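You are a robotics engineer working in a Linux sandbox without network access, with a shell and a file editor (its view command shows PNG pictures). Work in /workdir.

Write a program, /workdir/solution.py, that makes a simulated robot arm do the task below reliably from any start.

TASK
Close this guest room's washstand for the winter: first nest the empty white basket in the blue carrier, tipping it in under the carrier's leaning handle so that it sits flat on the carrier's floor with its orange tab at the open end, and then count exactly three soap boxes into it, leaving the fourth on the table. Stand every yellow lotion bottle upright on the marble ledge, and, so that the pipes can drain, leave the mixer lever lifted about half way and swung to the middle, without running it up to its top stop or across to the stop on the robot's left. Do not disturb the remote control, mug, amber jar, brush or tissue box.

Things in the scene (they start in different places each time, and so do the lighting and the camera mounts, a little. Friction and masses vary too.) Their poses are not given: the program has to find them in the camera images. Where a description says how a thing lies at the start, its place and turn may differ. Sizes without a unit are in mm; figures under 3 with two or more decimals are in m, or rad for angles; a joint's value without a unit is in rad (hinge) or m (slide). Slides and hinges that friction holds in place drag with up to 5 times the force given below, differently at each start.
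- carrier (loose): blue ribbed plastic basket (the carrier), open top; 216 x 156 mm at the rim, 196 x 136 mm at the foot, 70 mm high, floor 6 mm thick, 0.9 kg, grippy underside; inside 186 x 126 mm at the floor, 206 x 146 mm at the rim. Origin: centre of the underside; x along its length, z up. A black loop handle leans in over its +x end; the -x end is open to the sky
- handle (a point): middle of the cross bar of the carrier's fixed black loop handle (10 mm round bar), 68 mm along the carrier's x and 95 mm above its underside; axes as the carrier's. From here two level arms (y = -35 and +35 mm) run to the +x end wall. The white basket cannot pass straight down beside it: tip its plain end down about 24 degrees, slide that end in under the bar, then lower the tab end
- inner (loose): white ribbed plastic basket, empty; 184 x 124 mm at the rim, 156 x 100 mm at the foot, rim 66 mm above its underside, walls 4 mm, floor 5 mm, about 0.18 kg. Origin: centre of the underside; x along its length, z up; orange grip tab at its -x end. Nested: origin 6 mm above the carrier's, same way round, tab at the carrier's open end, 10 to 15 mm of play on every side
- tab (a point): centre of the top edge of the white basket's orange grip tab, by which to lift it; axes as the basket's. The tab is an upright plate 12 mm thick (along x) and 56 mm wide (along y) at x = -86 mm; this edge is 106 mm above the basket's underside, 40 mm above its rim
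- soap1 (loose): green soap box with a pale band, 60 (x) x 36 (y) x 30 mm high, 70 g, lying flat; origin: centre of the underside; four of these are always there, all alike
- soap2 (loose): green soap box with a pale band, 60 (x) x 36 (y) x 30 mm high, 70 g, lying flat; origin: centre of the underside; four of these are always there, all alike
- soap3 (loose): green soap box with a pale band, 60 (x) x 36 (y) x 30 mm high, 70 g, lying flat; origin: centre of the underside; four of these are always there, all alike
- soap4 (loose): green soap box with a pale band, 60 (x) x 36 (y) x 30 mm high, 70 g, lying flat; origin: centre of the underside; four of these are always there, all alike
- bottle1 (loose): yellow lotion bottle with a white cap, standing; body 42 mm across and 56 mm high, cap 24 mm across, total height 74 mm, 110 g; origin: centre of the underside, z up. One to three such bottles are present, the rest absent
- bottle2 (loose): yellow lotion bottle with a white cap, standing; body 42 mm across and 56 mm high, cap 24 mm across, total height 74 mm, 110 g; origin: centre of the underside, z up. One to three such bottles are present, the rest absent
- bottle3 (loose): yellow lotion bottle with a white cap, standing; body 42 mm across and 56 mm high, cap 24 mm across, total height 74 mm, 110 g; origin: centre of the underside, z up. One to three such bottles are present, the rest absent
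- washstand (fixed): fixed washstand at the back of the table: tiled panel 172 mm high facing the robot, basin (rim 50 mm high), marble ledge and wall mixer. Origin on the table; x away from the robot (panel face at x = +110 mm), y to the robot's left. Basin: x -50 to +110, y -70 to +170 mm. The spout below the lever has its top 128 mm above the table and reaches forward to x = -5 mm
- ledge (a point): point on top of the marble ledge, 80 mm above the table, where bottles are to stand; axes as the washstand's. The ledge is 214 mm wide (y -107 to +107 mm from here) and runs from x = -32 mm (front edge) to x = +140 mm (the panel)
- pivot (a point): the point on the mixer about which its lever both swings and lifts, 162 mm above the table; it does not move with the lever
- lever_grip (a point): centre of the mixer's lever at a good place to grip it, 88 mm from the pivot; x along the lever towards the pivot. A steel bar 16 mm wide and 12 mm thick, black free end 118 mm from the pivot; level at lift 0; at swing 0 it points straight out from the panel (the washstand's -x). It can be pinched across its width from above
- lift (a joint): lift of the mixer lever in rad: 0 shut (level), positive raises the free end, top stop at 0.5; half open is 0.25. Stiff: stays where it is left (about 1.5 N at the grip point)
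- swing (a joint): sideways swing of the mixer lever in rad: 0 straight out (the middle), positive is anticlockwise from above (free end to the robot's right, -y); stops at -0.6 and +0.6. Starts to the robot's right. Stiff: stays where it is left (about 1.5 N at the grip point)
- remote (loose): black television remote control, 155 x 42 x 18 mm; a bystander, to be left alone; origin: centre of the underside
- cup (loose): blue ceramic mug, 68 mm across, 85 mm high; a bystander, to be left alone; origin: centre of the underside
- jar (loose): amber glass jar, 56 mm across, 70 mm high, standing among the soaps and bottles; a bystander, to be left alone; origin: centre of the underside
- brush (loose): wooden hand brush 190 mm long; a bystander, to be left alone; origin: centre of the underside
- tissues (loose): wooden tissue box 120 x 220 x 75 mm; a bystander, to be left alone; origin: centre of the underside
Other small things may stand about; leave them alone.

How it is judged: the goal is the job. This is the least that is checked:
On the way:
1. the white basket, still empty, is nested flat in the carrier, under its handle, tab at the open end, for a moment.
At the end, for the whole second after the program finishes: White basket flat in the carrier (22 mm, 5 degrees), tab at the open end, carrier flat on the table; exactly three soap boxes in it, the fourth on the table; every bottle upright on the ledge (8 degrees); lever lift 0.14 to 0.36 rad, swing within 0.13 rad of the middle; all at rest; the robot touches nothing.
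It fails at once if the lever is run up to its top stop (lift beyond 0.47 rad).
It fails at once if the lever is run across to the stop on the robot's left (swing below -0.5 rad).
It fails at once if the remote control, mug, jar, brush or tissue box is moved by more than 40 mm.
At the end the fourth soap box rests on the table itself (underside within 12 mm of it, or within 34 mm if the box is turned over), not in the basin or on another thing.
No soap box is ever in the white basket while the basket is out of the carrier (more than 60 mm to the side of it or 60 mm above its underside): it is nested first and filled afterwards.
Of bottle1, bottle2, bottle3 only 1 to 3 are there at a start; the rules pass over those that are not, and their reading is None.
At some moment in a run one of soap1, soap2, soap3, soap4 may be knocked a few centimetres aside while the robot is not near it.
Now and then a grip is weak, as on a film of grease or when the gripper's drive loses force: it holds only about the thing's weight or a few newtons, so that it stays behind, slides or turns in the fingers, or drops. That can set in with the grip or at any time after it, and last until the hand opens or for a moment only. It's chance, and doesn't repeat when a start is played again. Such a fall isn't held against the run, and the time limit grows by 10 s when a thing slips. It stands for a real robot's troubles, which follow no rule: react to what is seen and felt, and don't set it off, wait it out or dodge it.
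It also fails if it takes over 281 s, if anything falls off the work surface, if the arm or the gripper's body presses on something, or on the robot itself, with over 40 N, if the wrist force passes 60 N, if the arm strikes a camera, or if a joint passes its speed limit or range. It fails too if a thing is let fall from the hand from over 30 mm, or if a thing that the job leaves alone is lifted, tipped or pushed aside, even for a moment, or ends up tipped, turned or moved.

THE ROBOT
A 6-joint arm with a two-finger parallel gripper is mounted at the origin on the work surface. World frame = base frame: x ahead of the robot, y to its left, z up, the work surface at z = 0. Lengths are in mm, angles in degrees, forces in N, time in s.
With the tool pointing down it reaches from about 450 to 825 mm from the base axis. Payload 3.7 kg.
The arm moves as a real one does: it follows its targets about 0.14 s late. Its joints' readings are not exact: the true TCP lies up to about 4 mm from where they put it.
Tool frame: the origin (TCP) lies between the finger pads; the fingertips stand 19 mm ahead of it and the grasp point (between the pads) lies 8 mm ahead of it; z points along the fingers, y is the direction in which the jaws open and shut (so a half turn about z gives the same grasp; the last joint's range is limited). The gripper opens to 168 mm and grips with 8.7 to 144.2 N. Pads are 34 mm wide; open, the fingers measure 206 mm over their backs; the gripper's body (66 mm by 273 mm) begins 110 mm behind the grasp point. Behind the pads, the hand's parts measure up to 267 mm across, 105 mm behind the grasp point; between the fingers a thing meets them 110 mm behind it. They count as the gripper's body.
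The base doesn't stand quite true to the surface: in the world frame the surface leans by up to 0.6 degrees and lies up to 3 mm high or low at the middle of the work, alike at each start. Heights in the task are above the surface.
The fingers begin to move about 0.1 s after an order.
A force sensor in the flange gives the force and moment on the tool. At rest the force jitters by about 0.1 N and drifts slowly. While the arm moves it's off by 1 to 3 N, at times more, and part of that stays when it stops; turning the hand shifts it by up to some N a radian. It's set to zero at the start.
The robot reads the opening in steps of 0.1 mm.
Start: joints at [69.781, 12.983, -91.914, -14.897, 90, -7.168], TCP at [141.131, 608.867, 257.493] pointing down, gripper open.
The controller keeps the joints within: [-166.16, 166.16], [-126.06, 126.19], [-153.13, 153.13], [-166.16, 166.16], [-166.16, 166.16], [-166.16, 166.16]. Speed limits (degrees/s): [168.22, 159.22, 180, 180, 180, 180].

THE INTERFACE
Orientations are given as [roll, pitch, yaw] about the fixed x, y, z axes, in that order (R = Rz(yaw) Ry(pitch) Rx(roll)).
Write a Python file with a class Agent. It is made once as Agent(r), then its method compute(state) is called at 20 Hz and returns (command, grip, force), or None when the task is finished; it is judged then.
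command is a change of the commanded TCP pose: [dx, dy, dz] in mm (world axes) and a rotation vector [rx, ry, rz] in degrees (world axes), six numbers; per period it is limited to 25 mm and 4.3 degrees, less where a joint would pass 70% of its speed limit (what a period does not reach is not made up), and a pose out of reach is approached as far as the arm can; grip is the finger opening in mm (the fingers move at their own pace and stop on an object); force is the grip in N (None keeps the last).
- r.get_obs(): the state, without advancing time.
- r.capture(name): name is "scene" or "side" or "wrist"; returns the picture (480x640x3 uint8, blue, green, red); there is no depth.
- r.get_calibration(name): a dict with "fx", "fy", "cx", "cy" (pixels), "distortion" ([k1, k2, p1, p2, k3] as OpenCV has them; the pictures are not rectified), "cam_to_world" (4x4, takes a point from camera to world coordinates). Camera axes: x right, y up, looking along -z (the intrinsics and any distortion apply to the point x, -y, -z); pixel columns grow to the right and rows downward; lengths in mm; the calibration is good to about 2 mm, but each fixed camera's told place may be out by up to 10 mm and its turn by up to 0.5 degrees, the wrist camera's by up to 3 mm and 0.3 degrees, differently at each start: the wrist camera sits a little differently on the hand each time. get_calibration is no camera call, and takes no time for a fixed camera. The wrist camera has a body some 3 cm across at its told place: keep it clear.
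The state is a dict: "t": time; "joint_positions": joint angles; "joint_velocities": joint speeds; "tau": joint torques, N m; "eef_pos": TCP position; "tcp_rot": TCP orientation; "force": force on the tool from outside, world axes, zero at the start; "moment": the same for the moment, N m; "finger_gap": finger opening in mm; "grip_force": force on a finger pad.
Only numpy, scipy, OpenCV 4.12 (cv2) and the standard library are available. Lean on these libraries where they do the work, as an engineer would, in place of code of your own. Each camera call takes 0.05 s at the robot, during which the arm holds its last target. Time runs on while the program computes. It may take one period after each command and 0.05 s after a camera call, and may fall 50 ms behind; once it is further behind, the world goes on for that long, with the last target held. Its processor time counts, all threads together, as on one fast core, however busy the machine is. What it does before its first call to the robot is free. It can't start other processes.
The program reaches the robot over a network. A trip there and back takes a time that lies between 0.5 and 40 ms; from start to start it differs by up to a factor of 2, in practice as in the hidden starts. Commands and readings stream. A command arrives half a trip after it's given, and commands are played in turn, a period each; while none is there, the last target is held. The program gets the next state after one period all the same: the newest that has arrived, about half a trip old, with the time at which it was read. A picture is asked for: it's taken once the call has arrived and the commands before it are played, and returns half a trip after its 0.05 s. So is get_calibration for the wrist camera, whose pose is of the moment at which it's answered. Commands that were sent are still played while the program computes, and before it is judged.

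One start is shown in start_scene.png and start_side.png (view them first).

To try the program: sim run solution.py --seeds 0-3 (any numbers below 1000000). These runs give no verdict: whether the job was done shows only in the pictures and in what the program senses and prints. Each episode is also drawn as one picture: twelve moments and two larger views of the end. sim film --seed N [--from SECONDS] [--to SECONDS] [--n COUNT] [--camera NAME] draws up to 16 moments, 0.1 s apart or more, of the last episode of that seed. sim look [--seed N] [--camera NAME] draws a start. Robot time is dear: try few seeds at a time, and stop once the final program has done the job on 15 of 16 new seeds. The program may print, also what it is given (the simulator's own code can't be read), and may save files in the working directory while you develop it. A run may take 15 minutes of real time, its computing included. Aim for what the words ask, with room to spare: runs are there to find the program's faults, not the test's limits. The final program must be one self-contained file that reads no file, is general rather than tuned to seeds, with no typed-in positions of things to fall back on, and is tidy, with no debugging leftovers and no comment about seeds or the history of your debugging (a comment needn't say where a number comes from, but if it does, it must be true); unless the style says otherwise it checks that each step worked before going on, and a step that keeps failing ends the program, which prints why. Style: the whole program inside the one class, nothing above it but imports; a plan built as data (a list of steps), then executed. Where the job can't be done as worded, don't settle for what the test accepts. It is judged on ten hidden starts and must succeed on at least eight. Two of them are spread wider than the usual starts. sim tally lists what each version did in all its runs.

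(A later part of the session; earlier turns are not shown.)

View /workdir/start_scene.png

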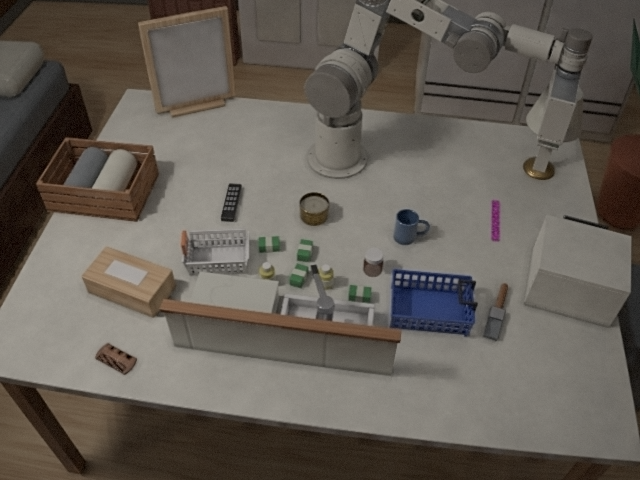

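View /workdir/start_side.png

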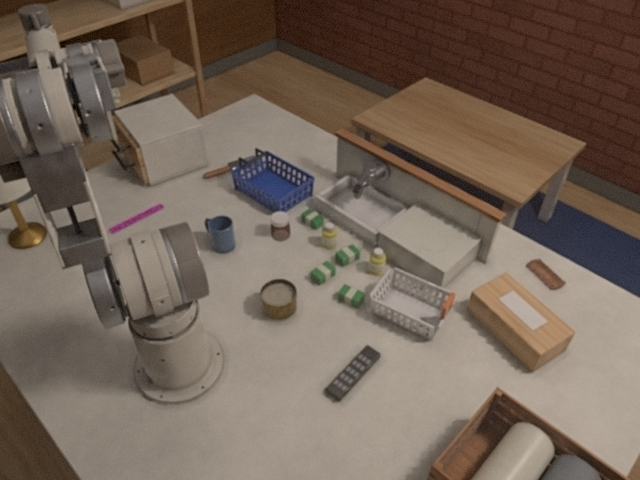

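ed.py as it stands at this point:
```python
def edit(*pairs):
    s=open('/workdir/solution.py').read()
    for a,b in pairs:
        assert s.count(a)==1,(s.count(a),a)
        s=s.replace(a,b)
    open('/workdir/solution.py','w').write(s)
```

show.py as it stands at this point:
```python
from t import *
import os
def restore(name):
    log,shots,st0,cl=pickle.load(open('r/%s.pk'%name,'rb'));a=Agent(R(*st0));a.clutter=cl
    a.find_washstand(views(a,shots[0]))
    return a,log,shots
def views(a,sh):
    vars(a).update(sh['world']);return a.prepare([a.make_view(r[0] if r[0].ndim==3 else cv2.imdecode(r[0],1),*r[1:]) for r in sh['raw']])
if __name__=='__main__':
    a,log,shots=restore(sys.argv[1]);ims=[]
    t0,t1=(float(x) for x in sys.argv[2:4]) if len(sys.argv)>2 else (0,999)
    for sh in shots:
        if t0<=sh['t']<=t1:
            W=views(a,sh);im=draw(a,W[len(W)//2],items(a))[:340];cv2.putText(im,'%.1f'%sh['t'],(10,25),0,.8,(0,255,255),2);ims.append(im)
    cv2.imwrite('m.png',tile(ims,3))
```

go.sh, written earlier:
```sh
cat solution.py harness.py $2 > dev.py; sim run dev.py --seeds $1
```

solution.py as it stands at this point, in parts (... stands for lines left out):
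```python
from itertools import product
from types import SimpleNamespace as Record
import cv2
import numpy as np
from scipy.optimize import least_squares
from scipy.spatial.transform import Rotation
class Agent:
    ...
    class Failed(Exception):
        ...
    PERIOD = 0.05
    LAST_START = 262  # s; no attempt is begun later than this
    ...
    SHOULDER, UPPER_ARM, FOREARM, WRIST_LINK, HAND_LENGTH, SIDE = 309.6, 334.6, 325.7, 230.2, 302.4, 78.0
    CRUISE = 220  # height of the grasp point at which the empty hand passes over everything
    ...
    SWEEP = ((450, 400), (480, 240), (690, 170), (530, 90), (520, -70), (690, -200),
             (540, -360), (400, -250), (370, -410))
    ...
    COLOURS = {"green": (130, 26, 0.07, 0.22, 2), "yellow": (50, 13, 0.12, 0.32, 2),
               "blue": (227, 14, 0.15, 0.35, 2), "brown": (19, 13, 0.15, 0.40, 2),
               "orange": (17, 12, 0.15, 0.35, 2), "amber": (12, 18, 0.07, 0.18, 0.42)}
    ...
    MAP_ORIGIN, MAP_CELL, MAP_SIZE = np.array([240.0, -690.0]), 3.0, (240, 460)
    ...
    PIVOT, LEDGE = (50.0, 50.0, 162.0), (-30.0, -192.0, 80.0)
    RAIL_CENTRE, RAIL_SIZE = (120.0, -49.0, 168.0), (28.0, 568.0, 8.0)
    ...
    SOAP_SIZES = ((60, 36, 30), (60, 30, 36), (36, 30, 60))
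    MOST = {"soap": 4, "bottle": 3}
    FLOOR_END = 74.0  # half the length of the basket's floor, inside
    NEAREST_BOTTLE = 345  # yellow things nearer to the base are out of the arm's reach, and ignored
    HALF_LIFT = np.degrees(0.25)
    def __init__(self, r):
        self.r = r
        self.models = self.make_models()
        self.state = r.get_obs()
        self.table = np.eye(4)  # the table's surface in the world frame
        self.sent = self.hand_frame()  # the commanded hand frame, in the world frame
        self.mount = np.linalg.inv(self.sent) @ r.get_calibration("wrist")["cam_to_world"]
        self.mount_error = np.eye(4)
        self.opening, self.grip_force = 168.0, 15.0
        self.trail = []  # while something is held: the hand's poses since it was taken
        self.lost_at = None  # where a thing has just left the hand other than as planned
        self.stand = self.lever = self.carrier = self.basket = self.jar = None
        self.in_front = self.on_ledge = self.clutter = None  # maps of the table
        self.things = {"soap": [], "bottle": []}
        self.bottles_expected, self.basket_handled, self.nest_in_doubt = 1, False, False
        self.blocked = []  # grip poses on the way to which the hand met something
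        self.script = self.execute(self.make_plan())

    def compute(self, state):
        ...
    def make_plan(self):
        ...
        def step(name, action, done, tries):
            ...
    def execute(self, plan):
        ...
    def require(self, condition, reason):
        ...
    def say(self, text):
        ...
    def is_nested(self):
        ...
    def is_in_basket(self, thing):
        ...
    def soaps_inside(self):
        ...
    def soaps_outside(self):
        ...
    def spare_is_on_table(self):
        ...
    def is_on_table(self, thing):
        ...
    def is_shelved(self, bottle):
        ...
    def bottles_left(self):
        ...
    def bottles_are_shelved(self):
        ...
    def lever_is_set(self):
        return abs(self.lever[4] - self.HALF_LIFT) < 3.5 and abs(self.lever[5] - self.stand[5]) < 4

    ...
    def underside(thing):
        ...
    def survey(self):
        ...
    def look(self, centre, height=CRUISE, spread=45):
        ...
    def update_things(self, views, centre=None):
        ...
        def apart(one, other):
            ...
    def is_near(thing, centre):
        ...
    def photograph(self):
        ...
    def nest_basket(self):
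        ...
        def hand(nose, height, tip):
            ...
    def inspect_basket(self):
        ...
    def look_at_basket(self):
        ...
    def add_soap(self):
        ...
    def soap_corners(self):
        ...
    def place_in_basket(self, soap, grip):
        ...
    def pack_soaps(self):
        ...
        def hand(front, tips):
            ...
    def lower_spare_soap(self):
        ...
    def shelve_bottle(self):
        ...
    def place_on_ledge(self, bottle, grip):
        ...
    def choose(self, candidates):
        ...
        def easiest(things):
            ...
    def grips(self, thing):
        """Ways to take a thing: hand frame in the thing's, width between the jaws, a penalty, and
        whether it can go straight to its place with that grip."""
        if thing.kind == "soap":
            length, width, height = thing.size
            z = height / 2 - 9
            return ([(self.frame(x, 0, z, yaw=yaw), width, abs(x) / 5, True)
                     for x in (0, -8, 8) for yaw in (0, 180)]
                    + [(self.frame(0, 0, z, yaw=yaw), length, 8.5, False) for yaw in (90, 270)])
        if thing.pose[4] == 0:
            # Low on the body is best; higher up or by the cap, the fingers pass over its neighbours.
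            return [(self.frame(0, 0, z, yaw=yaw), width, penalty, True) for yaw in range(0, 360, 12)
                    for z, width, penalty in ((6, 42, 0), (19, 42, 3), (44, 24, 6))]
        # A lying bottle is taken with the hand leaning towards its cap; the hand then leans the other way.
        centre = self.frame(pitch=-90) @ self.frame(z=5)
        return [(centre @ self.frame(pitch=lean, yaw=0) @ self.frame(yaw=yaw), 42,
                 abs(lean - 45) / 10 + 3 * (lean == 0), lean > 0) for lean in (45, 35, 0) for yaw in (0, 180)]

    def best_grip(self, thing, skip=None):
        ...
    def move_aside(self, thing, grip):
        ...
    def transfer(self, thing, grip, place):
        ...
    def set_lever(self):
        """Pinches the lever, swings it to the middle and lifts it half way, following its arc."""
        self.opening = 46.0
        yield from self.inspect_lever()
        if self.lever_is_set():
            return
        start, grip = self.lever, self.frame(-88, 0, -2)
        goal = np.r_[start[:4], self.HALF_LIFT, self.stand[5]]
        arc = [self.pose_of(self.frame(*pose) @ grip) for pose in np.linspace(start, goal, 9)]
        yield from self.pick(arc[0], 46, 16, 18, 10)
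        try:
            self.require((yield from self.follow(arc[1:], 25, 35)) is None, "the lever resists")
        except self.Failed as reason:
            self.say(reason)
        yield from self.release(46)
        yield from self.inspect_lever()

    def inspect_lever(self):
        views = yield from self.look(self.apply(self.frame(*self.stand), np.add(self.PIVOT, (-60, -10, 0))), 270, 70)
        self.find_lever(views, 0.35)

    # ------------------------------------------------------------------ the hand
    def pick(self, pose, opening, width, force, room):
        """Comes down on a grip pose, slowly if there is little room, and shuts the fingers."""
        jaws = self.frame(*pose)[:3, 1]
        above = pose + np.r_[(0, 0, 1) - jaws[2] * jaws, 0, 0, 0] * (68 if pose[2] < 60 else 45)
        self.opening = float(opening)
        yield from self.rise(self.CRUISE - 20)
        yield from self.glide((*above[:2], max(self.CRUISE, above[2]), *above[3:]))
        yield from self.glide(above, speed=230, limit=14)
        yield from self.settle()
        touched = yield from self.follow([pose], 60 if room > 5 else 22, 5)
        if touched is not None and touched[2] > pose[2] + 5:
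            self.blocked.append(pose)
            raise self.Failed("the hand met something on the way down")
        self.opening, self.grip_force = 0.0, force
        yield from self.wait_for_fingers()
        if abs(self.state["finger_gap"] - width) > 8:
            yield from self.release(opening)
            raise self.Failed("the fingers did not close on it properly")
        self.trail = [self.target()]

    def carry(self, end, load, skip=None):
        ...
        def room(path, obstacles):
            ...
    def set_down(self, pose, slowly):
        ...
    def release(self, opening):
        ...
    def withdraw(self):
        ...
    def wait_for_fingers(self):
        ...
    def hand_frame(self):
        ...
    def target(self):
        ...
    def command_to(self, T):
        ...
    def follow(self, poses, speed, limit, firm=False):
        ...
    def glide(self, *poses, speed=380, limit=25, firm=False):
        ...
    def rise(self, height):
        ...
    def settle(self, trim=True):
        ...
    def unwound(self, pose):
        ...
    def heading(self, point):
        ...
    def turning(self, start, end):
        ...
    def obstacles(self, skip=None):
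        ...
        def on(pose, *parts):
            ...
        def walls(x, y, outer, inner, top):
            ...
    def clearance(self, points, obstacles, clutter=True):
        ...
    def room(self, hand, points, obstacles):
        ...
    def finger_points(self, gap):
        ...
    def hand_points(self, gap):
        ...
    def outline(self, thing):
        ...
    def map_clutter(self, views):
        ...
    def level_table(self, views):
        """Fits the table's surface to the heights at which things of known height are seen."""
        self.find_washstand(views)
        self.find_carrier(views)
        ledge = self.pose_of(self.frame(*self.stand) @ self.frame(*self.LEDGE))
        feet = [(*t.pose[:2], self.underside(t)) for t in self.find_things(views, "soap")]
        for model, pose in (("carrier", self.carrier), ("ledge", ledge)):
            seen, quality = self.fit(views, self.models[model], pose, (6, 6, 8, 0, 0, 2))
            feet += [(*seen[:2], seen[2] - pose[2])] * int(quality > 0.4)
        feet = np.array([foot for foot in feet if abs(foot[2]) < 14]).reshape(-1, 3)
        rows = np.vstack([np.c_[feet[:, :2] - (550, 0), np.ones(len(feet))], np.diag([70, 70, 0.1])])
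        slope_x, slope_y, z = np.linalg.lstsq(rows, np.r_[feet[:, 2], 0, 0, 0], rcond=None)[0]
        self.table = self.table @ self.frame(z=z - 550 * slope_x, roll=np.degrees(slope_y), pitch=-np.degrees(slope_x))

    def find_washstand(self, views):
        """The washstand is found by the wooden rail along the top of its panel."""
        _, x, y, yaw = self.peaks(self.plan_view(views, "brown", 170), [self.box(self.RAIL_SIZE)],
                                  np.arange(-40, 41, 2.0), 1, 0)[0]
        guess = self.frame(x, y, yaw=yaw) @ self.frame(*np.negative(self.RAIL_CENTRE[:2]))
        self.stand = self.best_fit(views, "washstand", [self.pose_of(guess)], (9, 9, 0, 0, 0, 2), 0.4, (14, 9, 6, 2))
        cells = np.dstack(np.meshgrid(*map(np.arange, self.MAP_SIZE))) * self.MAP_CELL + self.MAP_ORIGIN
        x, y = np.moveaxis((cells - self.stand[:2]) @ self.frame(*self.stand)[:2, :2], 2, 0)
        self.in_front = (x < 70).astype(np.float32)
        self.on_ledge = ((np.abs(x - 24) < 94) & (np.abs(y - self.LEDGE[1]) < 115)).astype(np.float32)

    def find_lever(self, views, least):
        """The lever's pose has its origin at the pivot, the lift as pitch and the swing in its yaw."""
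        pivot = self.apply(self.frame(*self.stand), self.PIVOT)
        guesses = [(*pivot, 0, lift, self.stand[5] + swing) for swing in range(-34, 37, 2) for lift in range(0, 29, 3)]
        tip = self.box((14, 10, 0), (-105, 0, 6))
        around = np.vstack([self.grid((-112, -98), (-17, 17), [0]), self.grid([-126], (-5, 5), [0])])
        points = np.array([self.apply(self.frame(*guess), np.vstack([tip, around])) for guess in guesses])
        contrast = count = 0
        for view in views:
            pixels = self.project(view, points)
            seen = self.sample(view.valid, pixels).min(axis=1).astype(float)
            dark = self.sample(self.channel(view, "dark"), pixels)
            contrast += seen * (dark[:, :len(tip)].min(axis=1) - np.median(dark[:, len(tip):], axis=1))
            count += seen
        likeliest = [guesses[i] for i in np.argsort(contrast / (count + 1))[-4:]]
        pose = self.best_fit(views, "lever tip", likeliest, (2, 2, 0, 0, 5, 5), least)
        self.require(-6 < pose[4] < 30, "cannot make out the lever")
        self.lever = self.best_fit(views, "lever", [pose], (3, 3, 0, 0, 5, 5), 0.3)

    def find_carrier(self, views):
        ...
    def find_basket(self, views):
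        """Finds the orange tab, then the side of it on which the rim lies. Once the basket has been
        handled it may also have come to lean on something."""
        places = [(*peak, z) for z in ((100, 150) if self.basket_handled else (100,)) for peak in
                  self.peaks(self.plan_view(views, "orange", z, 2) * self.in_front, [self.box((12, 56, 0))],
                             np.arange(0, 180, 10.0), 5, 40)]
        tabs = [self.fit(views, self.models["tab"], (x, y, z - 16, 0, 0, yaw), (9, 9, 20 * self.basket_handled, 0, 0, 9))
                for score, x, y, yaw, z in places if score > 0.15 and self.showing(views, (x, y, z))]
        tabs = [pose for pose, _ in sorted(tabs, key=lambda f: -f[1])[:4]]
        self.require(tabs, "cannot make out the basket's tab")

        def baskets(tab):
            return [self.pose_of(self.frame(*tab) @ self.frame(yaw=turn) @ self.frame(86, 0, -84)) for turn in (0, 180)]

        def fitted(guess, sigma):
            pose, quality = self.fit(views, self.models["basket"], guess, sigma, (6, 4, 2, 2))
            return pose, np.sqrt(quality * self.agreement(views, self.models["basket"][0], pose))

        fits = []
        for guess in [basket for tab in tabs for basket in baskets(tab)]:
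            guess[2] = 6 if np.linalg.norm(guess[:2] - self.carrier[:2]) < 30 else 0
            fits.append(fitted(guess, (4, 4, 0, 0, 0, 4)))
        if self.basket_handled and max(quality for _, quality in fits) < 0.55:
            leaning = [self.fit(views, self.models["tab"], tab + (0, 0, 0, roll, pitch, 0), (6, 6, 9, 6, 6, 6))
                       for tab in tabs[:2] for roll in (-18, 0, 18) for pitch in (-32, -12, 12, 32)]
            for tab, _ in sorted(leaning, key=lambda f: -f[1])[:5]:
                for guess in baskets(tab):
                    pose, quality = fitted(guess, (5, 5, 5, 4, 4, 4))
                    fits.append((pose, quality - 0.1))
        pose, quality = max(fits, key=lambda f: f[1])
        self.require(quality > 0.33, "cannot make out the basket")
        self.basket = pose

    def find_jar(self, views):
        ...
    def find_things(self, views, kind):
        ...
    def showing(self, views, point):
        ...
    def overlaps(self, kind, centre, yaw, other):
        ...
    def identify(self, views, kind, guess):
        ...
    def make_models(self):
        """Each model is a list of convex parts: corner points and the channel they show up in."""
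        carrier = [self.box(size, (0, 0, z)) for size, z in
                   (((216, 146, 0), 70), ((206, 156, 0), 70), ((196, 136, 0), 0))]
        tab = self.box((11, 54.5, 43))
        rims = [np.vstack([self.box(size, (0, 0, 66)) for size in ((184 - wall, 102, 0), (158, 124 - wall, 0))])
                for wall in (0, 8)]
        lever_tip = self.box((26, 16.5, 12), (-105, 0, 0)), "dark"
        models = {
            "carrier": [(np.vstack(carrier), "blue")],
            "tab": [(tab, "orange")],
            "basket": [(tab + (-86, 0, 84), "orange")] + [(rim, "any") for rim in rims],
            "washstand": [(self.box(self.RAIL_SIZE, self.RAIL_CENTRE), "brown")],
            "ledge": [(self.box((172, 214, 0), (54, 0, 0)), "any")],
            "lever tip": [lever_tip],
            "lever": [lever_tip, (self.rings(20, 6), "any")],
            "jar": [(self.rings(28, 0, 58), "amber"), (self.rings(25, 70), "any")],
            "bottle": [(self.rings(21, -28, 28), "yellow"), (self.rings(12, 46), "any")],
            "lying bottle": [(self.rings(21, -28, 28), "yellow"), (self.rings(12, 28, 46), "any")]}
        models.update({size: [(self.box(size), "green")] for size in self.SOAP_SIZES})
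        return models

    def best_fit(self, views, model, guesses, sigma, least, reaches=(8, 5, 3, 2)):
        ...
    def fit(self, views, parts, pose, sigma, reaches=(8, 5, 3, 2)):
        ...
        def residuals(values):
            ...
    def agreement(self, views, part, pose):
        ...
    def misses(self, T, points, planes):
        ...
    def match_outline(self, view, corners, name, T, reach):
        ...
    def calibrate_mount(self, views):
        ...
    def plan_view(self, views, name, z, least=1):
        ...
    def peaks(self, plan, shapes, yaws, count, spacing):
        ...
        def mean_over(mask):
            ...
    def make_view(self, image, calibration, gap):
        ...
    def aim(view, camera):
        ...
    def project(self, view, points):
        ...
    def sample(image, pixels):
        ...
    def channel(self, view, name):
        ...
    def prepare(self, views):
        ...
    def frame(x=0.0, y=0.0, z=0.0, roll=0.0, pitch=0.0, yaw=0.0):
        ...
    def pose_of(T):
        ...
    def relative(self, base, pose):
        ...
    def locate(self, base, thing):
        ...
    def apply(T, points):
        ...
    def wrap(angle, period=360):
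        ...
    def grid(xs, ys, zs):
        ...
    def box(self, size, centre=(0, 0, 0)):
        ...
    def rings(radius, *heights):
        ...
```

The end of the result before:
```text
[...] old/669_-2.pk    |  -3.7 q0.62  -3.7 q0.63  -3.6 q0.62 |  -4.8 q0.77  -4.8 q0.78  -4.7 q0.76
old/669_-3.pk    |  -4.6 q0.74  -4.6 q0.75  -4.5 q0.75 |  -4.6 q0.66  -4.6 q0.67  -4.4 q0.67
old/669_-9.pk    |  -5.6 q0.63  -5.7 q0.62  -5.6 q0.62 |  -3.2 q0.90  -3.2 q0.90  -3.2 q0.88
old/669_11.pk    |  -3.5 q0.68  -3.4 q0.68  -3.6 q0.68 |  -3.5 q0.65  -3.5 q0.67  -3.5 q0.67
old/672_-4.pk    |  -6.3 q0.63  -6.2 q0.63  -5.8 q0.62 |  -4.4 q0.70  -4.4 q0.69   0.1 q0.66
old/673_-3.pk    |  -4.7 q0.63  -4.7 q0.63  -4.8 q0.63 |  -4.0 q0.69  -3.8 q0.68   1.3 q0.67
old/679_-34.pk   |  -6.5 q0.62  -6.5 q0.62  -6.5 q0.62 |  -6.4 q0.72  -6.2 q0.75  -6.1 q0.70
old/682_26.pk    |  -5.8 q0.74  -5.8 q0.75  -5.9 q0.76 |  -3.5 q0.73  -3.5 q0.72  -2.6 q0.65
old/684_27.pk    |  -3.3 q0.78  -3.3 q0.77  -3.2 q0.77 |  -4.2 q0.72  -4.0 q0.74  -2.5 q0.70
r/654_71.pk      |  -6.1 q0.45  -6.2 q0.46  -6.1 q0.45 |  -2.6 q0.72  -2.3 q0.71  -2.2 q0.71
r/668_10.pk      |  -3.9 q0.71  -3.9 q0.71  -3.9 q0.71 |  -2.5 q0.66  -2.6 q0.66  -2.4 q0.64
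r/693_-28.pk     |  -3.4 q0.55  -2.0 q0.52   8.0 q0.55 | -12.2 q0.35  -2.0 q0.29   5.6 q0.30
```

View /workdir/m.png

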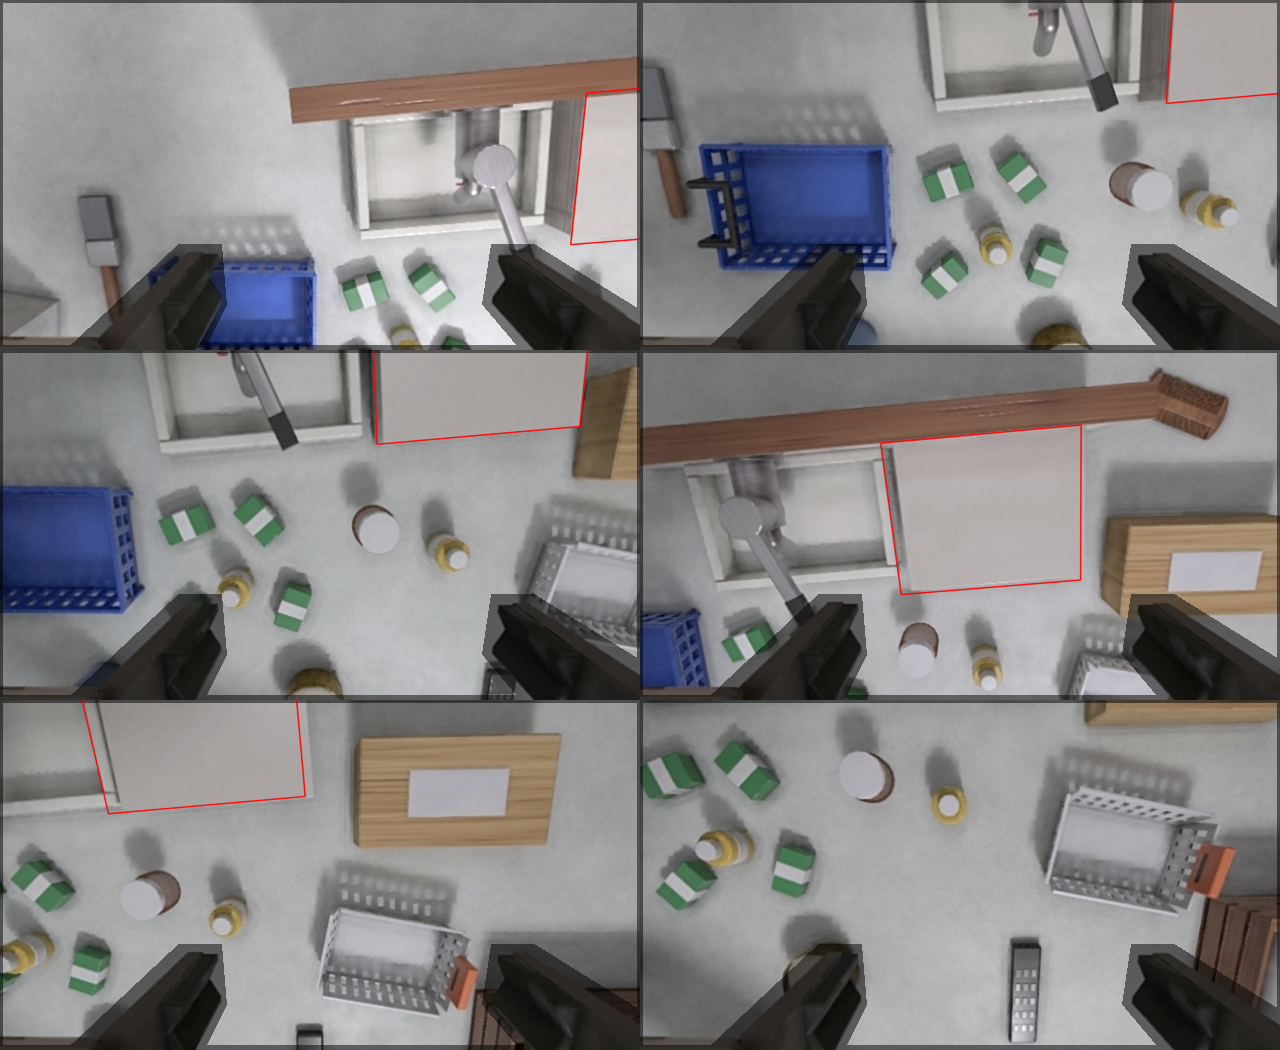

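```bash
cd /workdir && cat > p.py <<'E'
from ed import edit
edit(('''        ledge = self.pose_of(self.frame(*self.stand) @ self.frame(*self.LEDGE))
        feet = [(*t.pose[:2], self.underside(t)) for t in self.find_things(views, "soap")]
        for model, pose in (("carrier", self.carrier), ("ledge", ledge)):
            seen, quality = self.fit(views, self.models[model], pose, (6, 6, 8, 0, 0, 2))
            feet += [(*seen[:2], seen[2] - pose[2])] * int(quality > 0.4)
''','''        feet = [(*t.pose[:2], self.underside(t)) for t in self.find_things(views, "soap")]
        for model, pose, centre in (("carrier", self.carrier, (0, 0, 0)), ("ledge and mixer", self.stand, (30, -120, 0))):
            seen, quality = self.fit(views, self.models[model], pose, (6, 6, 8, 0, 0, 2))
            feet += [self.apply(self.frame(*seen), centre)] * int(quality > 0.45)
'''),
('''        """The washstand is found by the wooden rail along the top of its panel."""
''','''        """Finds the wooden rail along the top of the panel; the ledge and mixer settle where it ends."""
'''),
('''        guess = self.frame(x, y, yaw=yaw) @ self.frame(*np.negative(self.RAIL_CENTRE[:2]))
        self.stand = self.best_fit(views, "washstand", [self.pose_of(guess)], (9, 9, 0, 0, 0, 2), 0.4, (14, 9, 6, 2))
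''','''        guess = self.pose_of(self.frame(x, y, yaw=yaw) @ self.frame(*np.negative(self.RAIL_CENTRE[:2])))
        rail = self.frame(*self.best_fit(views, "rail", [guess], (9, 9, 0, 0, 0, 2), 0.4, (14, 9, 6, 2)))
        guesses = [self.pose_of(rail @ self.frame(y=shift)) for shift in range(-50, 51, 5)]
        guess = max(guesses, key=lambda g: sum(self.agreement(views, p, g) for p in self.models["ledge and mixer"]))
        self.stand = self.best_fit(views, "washstand", [guess], (3, 3, 0, 0, 0, 1), 0.3, (4, 3, 2))
'''),
('''        models = {
''','''        rail = [(self.box(self.RAIL_SIZE, self.RAIL_CENTRE), "brown")]
        ledge_and_mixer = [(self.box((172, 214, 0), np.add(self.LEDGE, (54, 0, 0))), "any"),
                           (self.rings(20, 6) + self.PIVOT, "any")]
        models = {
'''),
('''            "washstand": [(self.box(self.RAIL_SIZE, self.RAIL_CENTRE), "brown")],
            "ledge": [(self.box((172, 214, 0), (54, 0, 0)), "any")],
''','''            "rail": rail,
            "ledge and mixer": ledge_and_mixer,
            "washstand": rail + ledge_and_mixer,
'''),
('''[pose], (3, 3, 0, 0, 5, 5), 0.3)''','''[pose], (3, 3, 2, 0, 5, 5), 0.3)'''),
('''        return abs(self.lever[4] - self.HALF_LIFT) < 3.5 and abs(self.lever[5] - self.stand[5]) < 4
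''','''        return (self.lever_inspected and abs(self.lever[4] - self.HALF_LIFT) < 3.5
                and abs(self.lever[5] - self.stand[5]) < 4)
'''),
('''        self.find_lever(views, 0.35)
''','''        self.find_lever(views, 0.35)
        self.lever_inspected = True
'''),
('''        self.bottles_expected, self.basket_handled, self.nest_in_doubt = 1, False, False
''','''        self.bottles_expected = 1
        self.basket_handled = self.nest_in_doubt = self.lever_inspected = False
'''))
E
python3 p.py; cat > e.py <<'E'
from show import *
import glob
for f in sorted(glob.glob('old/*.pk')+glob.glob('r/*.pk')):
    a,log,shots=restore('../'+f[:-3]);o=[]
    W=views(a,shots[0]);old=a.stand.copy()
    a.table=np.eye(4);a.carrier=None;t0=time.process_time()
    a.level_table(a.prepare(W));a.find_washstand(a.prepare(W));t0=time.process_time()-t0
    T=a.table;S=a.stand
    for i,sh in enumerate(shots):
        cs=np.array([r[1]['cam_to_world'][:3,3] for r in sh['raw']])
        if i==0 or (len(cs)==2 and abs(np.linalg.norm(cs[0]-cs[1])-140)<8):
            sh['world']['table']=T;sh['world']['stand']=S;W=views(a,sh)
            try:
                a.find_lever(W,.35 if i else .55);o.append(str(a.relative(a.stand,a.lever)[[0,1,2,4,5]]))
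            except a.Failed as e:o.append(str(e))
    print('%-15s'%f,'%.1fs'%t0,(S-old)[[0,1,5]],'z %.1f %.1f'%(a.apply(T,(550,0,0))[2],a.apply(T,(730,30,0))[2]),*o)
E
python3 e.py
```

```text
old/655_77.pk   1.5s [ 1.4 -0.1  0.1] z -0.7 -2.8 [ 50.6  50.5 161.9  -0.   13.8] [ 50.3  51.7 160.5   1.2  15.3] [ 49.6  51.8 161.6  16.6   0.3]
old/663_92.pk   1.5s [ 0.1 -0.5  0.1] z -0.5 -3.1 [ 50.4  50.6 161.6   0.2  20.4] [ 50.4  51.1 160.9   1.4  21.6] [ 49.5  51.4 162.3  14.6   0. ]
old/665_-49.pk  1.5s [ 0.2 -0.9  0.1] z -0.3 -2.2 [ 50.8  51.1 159.8   1.3  16.3]
old/665_-50.pk  1.5s [ 0.5 -0.5  0.1] z -0.3 -2.2 [ 50.5  51.1 160.1   1.4  16.7] [ 50.1  50.4 160.7   0.8  17. ] [ 49.2  50.6 162.2  14.6  -0.3]
old/668_10.pk   1.6s [ 0.6 -0.   0.2] z -0.9 -2.8 [ 50.3  51.2 161.5  -0.4  22.2]
old/669_-2.pk   1.7s [ 0.2 -1.3  0.1] z -0.6 -2.9 [ 51.   51.5 160.   -0.1  13.9]
old/669_-3.pk   1.6s [ 0.4 -0.6  0.1] z -0.7 -3.3 [ 51.   51.2 160.4  -0.3  14.5] [ 50.6  51.4 160.7   0.8  15.1] [ 49.8  51.7 162.2  13.7   0.2]
old/669_-9.pk   1.5s [ 0.  -0.1 -0. ] z -1.1 -3.2 [ 49.7  51.  162.1  -0.1  15.3] [ 49.8  50.7 163.6  -0.9  16.1] [ 49.5  51.  164.2  12.8   0.3]
old/669_11.pk   1.5s [ 0.3 -0.   0.1] z -0.9 -2.8 [ 51.2  51.4 161.2   0.8  21.7] [ 50.3  51.3 160.6   1.4  23.3] [ 49.8  51.6 162.   16.8   0.4]
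old/672_-4.pk   1.6s [ 0.3 -0.2  0. ] z -1.1 -3.6 [ 50.   51.8 161.2  -0.5  22.6]
old/673_-3.pk   1.8s [-0.1 -0.8  0. ] z -1.0 -3.2 cannot make out the lever [ 49.7  51.4 162.9  -0.7  23.4] [ 49.   51.5 163.2  13.6   0.2]
old/679_-34.pk  1.8s [-0.2 -0.6  0. ] z -1.9 -4.6 cannot make out the lever tip [ 49.4  50.7 163.   -1.1  21. ] [ 48.9  50.7 163.5  12.9   0.1]
old/682_26.pk   1.6s [1.1 0.1 0.1] z -0.7 -2.9 [ 49.8  51.6 161.   -0.4  22.7]
old/684_27.pk   1.7s [ 0.3 -0.5  0.1] z -0.4 -2.0 [ 49.9  52.1 159.9   0.2  22.7]
r/654_71.pk     1.7s [ 1.7 -0.5  0.1] z -1.0 -2.9 [ 50.   51.  162.1  -0.7  27.7] [ 49.5  50.3 158.7   1.1  28.1] [ 48.6  50.3 160.7  14.3  -0.1]
r/668_10.pk     1.8s [ 0.7 -0.   0.2] z -0.9 -2.8 [ 50.3  51.2 161.5  -0.4  22.2] [ 50.4  51.4 160.4   1.5  23.2] [ 49.9  51.7 161.9  13.8   0.4]
r/693_-28.pk    1.7s [-4.1  2.3  0.3] z -1.8 -4.2 [ 50.3  51.7 161.5  -0.8  20.1] [ 49.4  51.5 162.7  -1.1  20.4] [ 49.2  51.5 163.3  13.6   3.8] [ 49.3  51.4 162.8  13.9   3.8] [ 49.2  51.6 163.9  17.1  -0.2]
```

```bash
cd /workdir && sim --help 2>&1 | head -30; awk 'length>120{print FILENAME": "FNR": "length}' solution.py; python3 -m pyflakes solution.py 2>&1 | head; python3 - <<'E'
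import re
s=open('solution.py').read()
for n in re.findall(r'def (\w+)',s)+re.findall(r'\b([A-Z_]{3,})\b',s):
    if len(re.findall(r'\b'+n+r'\b',s))<2: print('unused',n)
E
sim tally | tail -20
```

```text
usage: sim [-h] {run,look,film,tally} ...

positional arguments:
  {run,look,film,tally}

options:
  -h, --help            show this help message and exit
solution.py: 789: 122
solution.py: 860: 121
unused __init__
unused compute
unused MORPH_OPEN
unused WARP_INVERSE_MAP
unused BORDER_CONSTANT
version 1, probe.py: 1 runs, on seeds 0; peak wrist force 0 N, highest fall 0 mm, largest shift of a thing to be left alone 0 mm
version 2, probe.py: 7 runs, on seeds 0,4-9; peak wrist force 4 N, highest fall 0 mm, largest shift of a thing to be left alone 0 mm
version 3, probe.py: 6 runs, on seeds 1,4-5,10-12; peak wrist force 5 N, highest fall 0 mm, largest shift of a thing to be left alone 0 mm
version 4, dev.py: 1 runs, on seeds 5; peak wrist force 26 N, highest fall 0 mm, largest shift of a thing to be left alone 0 mm
version 5, dev.py: 4 runs, on seeds 20-23; peak wrist force 62 N, highest fall 1 mm, largest shift of a thing to be left alone 0 mm
version 6, dev.py: 1 runs, on seeds 20; peak wrist force 4 N, highest fall 0 mm, largest shift of a thing to be left alone 0 mm
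version 7, dev.py: 5 runs, on seeds 20,24-27; peak wrist force 27 N, highest fall 0 mm, largest shift of a thing to be left alone 0 mm
version 8, dev.py: 4 runs, on seeds 24-27; peak wrist force 29 N, highest fall 0 mm, largest shift of a thing to be left alone 0 mm
version 9, dev.py: 1 runs, on seeds 22; peak wrist force 30 N, highest fall 81 mm, largest shift of a thing to be left alone 0 mm
version 10, dev.py: 1 runs, on seeds 22; peak wrist force 36 N, highest fall 81 mm, largest shift of a thing to be left alone 0 mm
version 11, dev.py: 2 runs, on seeds 30-31; peak wrist force 12 N, highest fall 49 mm, largest shift of a thing to be left alone 40 mm
version 12, dev.py: 2 runs, on seeds 30-31; peak wrist force 35 N, highest fall 107 mm, largest shift of a thing to be left alone 0 mm
The program as it stands hasn't run.
```

```bash
cd /workdir && cat > p.py <<'E'
from ed import edit
edit(('''        for model, pose, centre in (("carrier", self.carrier, (0, 0, 0)), ("ledge and mixer", self.stand, (30, -120, 0))):
''','''        landmarks = ("carrier", self.carrier, (0, 0, 0)), ("ledge and mixer", self.stand, (30, -120, 0))
        for model, pose, centre in landmarks:
'''),
('''        tabs = [self.fit(views, self.models["tab"], (x, y, z - 16, 0, 0, yaw), (9, 9, 20 * self.basket_handled, 0, 0, 9))
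''','''        leeway = (9, 9, 20 * self.basket_handled, 0, 0, 9)
        tabs = [self.fit(views, self.models["tab"], (x, y, z - 16, 0, 0, yaw), leeway)
'''),
("self.frame(pitch=lean, yaw=0)","self.frame(pitch=lean)"),
('''        self.opening = float(opening)
        yield from self.rise(self.CRUISE - 20)
''','''        self.opening, self.lost_at = float(opening), None
        yield from self.rise(self.CRUISE - 20)
'''),
('''        try:
            self.require((yield from self.follow(arc[1:], 25, 35)) is None, "the lever resists")
        except self.Failed as reason:
            self.say(reason)
''','''        try:
            self.require((yield from self.follow(arc[1:], 25, 35)) is None, "the lever resists")
        except self.Failed as reason:
            self.say(reason)  # it stays where it is, so it is let go of and not taken back
'''))
E
python3 p.py; bash go.sh 24
```

```text
seed 24: ran (169.17 s, 7.97 s of it while the program computed)
  peaks (forces smoothed over 0.04 s; joint_speed as a share of its limit): {'wrist_N': 23.98, 'joint_speed': 0.51}
  printed:
      13.4 s  survey the table: done
      35.0 s  nest the basket: done
      56.6 s  count soap 1 into the basket: done
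      79.4 s  count soap 2 into the basket: done
      99.8 s  count soap 3 into the basket: done
     107.0 s  stand the bottles on the ledge: the grip gave way
     126.5 s  stand the bottles on the ledge: more to do
     141.5 s  stand the bottles on the ledge: done
     153.4 s  set the lever: done
     166.6 s  look the work over: done
     166.6 s  the job is done
    END stand [684.   27.1   0.    0.    0.   -0.4] carrier [550.4 362.1   0.    0.    0.   90.7] jar [526.4 -36.3   0.    0.    0.    0. ]
    END basket [ 7.   0.2  6.   0.   0.  -0. ] lever 13.0 0.5
    END in [array([-35.2,  -2. ,  28.6,   0.1]), array([ 19.8,  -1.3,  32. , -90.2]), array([ 57.5,  -2.1,  22.5, -91.1])] out [array([558.7,  71.4,  15. ])] bottles [array([ -16.8, -190.5,  108. ,    0. ]), array([ -15.8, -250.9,  108. ,    0. ])]
    DUMP r/683_27.pk
seed 24 drawn, picture: /workdir/pics/film_36_24.png
1 run
```

View /workdir/pics/film_36_24.png

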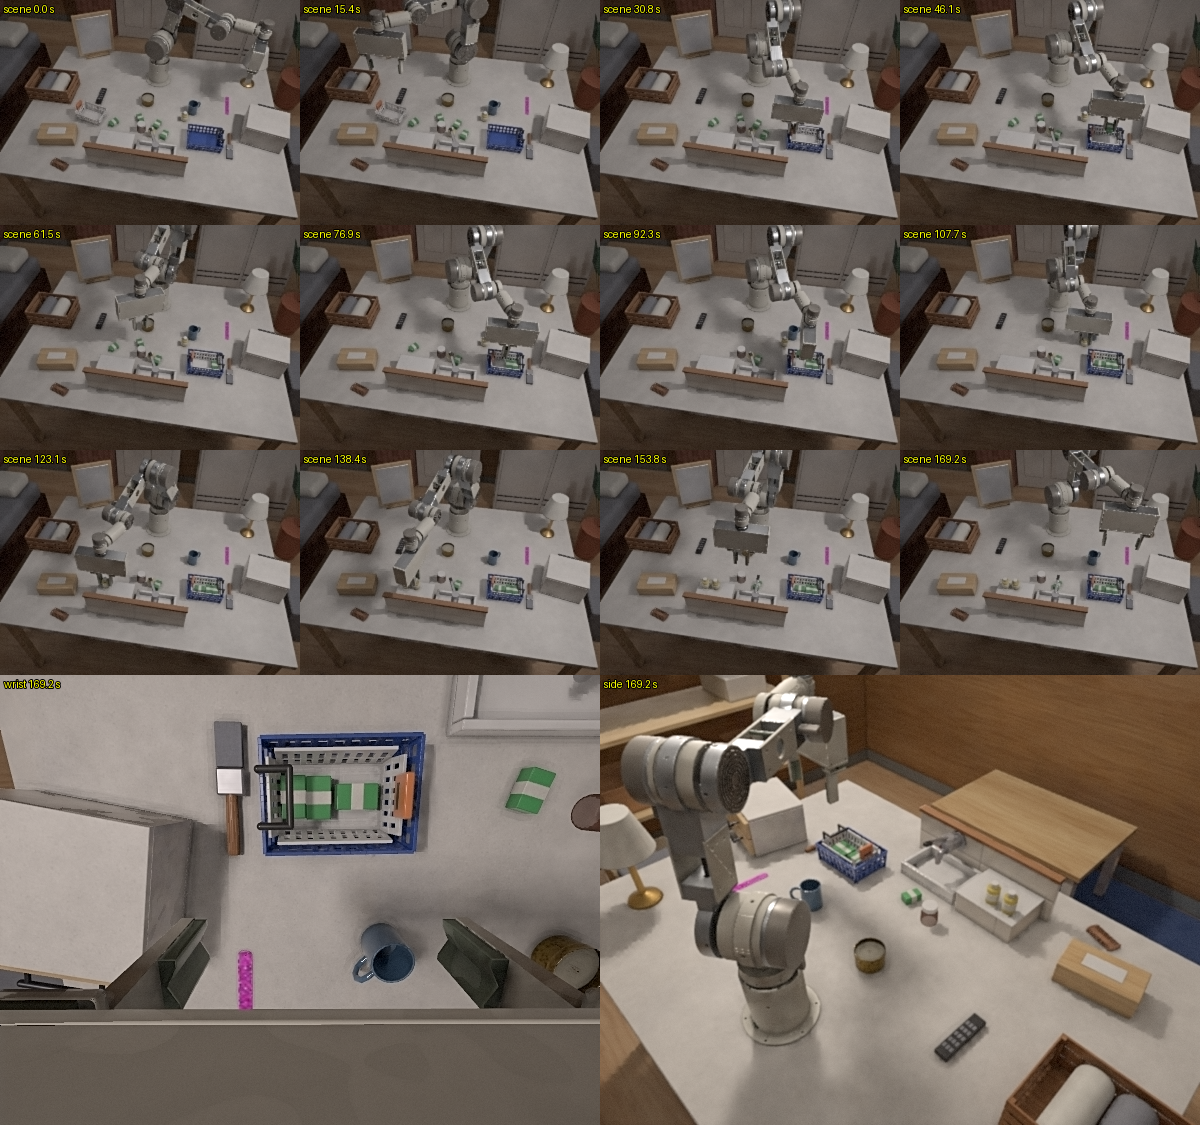

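```bash
cd /workdir && python3 - <<'E'
import pickle,glob,numpy as np
for f in sorted(glob.glob('old/*.pk')+glob.glob('r/*.pk')):
    log,shots,_,_=pickle.load(open(f,'rb'));w=[s['world'] for s in shots if s['world']]
    print(f,(w[-1]['carrier']-w[0]['carrier'])[[0,1,5]].round(1))
E
sim run solution.py --seeds 100-103
```

```text
old/655_77.pk [ 0.1 -0.2  0. ]
old/663_92.pk [-0.2  0.   0.1]
old/665_-49.pk [ 0.1  0.1 -0. ]
old/665_-50.pk [ 0.2 -0.1  0. ]
old/668_10.pk [ 0.2 -0.3 -0.1]
old/669_-2.pk [ 0.6 -0.4  0.1]
old/669_-3.pk [ 0.1 -0.1 -0. ]
old/669_-9.pk [ 0.2 -0.   0. ]
old/669_11.pk [ 0.2 -0.2 -0. ]
old/672_-4.pk [0. 0. 0.]
old/673_-3.pk [ 0.3  0.  -0.1]
old/679_-34.pk [ 0.4  0.1 -0. ]
old/682_26.pk [ 0.5 -0.5  0.2]
old/684_27.pk [ 0.2  0.  -0. ]
r/654_71.pk [ 0.2 -0.  -0. ]
r/668_10.pk [ 0.2 -0.3 -0. ]
r/683_27.pk [0.1 0.1 0.1]
r/693_-28.pk [ 0.1 -0.2 -0. ]
seed 100: ran (170.67 s, 8.52 s of it while the program computed)
  peaks (forces smoothed over 0.04 s; joint_speed as a share of its limit): {'wrist_N': 24.34, 'joint_speed': 0.52}
  printed:
      13.0 s  survey the table: done
      34.8 s  nest the basket: done
      55.5 s  count soap 1 into the basket: done
      78.1 s  count soap 2 into the basket: done
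      96.5 s  count soap 3 into the basket: done
     112.1 s  stand the bottles on the ledge: more to do
     127.3 s  stand the bottles on the ledge: more to do
     143.8 s  stand the bottles on the ledge: done
     155.4 s  set the lever: done
     168.3 s  look the work over: done
     168.3 s  the job is done
seed 101: ran (160.56 s, 7.63 s of it while the program computed)
  peaks (forces smoothed over 0.04 s; joint_speed as a share of its limit): {'wrist_N': 27.14, 'joint_speed': 0.5}
  printed:
      13.3 s  survey the table: done
      35.3 s  nest the basket: done
      57.3 s  count soap 1 into the basket: done
      80.4 s  count soap 2 into the basket: done
     100.3 s  count soap 3 into the basket: done
     116.6 s  stand the bottles on the ledge: more to do
     133.1 s  stand the bottles on the ledge: done
     145.1 s  set the lever: done
     158.0 s  look the work over: done
     158.0 s  the job is done
seed 102: ran (139.29 s, 7.57 s of it while the program computed)
  peaks (forces smoothed over 0.04 s; joint_speed as a share of its limit): {'wrist_N': 25.2, 'joint_speed': 0.58}
  printed:
      13.0 s  survey the table: done
      34.3 s  nest the basket: done
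      56.7 s  count soap 1 into the basket: done
      79.4 s  count soap 2 into the basket: done
      98.0 s  count soap 3 into the basket: done
     112.6 s  stand the bottles on the ledge: done
     123.7 s  set the lever: done
     136.6 s  look the work over: done
     136.6 s  the job is done
seed 103: ran (159.22 s, 7.56 s of it while the program computed)
  peaks (forces smoothed over 0.04 s; joint_speed as a share of its limit): {'wrist_N': 27.93, 'joint_speed': 0.47}
  printed:
      13.0 s  survey the table: done
      34.8 s  nest the basket: done
      58.3 s  count soap 1 into the basket: done
      82.1 s  count soap 2 into the basket: done
     100.0 s  count soap 3 into the basket: more to do
     118.0 s  count soap 3 into the basket: done
     132.9 s  stand the bottles on the ledge: done
     143.9 s  set the lever: done
     156.7 s  look the work over: done
     156.7 s  the job is done
seed 100 drawn, picture: /workdir/pics/film_40_100.png
seed 101 drawn, picture: /workdir/pics/film_40_101.png
seed 102 drawn, picture: /workdir/pics/film_40_102.png
seed 103 drawn, picture: /workdir/pics/film_40_103.png
4 run
```

View /workdir/pics/film_40_103.png

```bash
cd /workdir && cat > ends.py <<'E'
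import sys,glob,cv2,numpy as np
rows=[]
for s in sys.argv[1:]:
    f=max(glob.glob('pics/film_*_%s.png'%s),key=lambda f:int(f.split('_')[1]));im=cv2.imread(f)
    a=np.vstack([im[:225,:300],im[450:675,900:]]);r=np.hstack([a,im[675:1125]]);cv2.putText(r,s,(10,60),0,1,(0,0,255),2);rows.append(r)
cv2.imwrite('m.png',np.vstack(rows))
E
python3 ends.py 100 101 102; sim tally | tail -2
```

View /workdir/m.png

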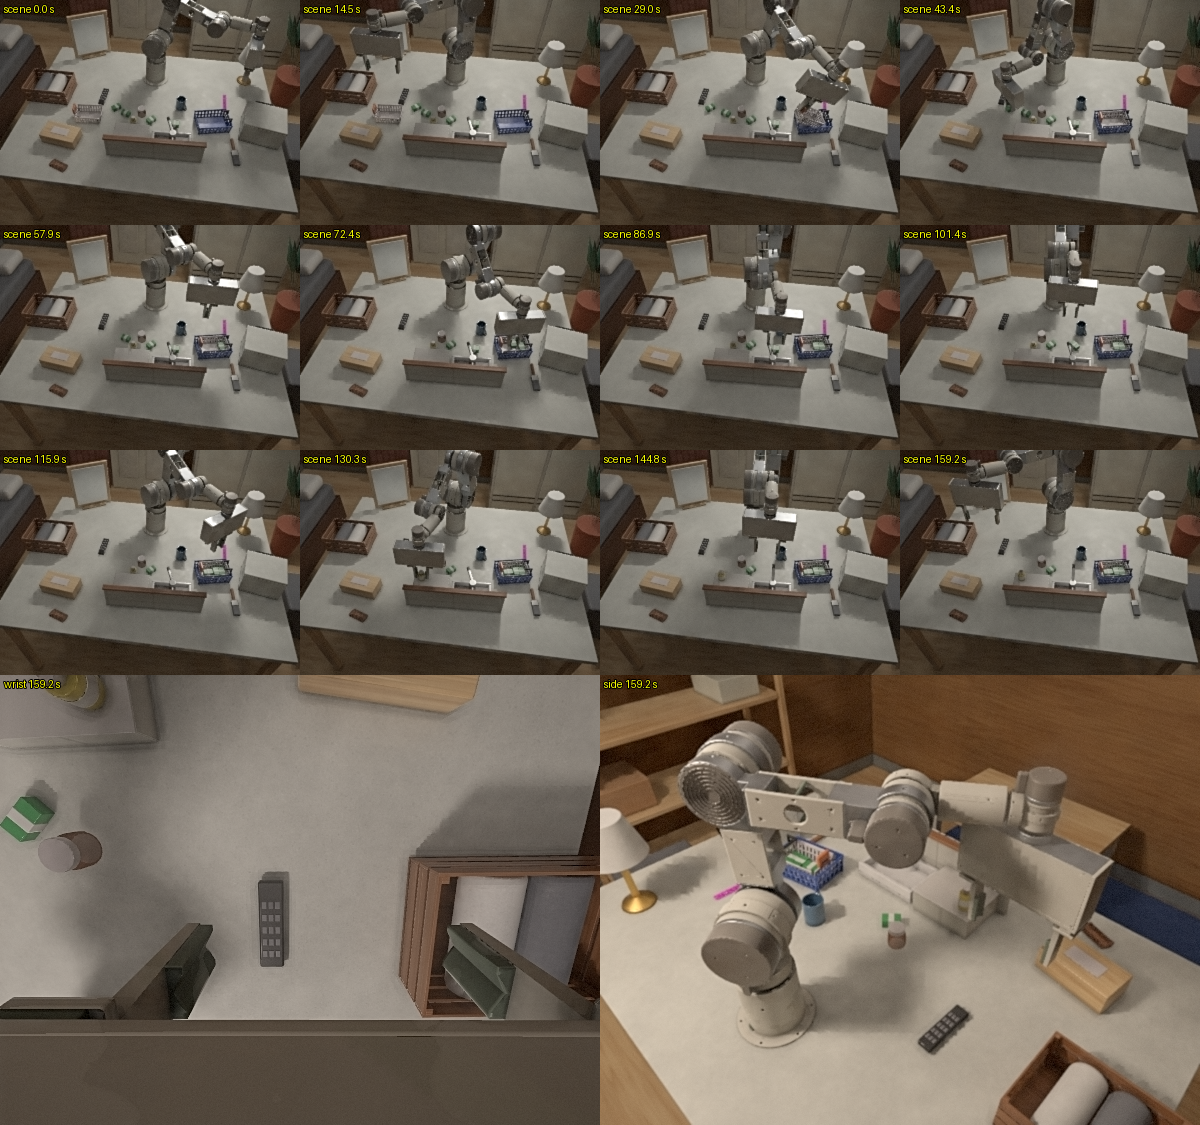

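```text
version 13, dev.py: 1 runs, on seeds 24; peak wrist force 24 N, highest fall 0 mm, largest shift of a thing to be left alone 0 mm
version 14, solution.py as it stands: 4 runs, on seeds 100-103; peak wrist force 28 N, highest fall 0 mm, largest shift of a thing to be left alone 0 mm
```

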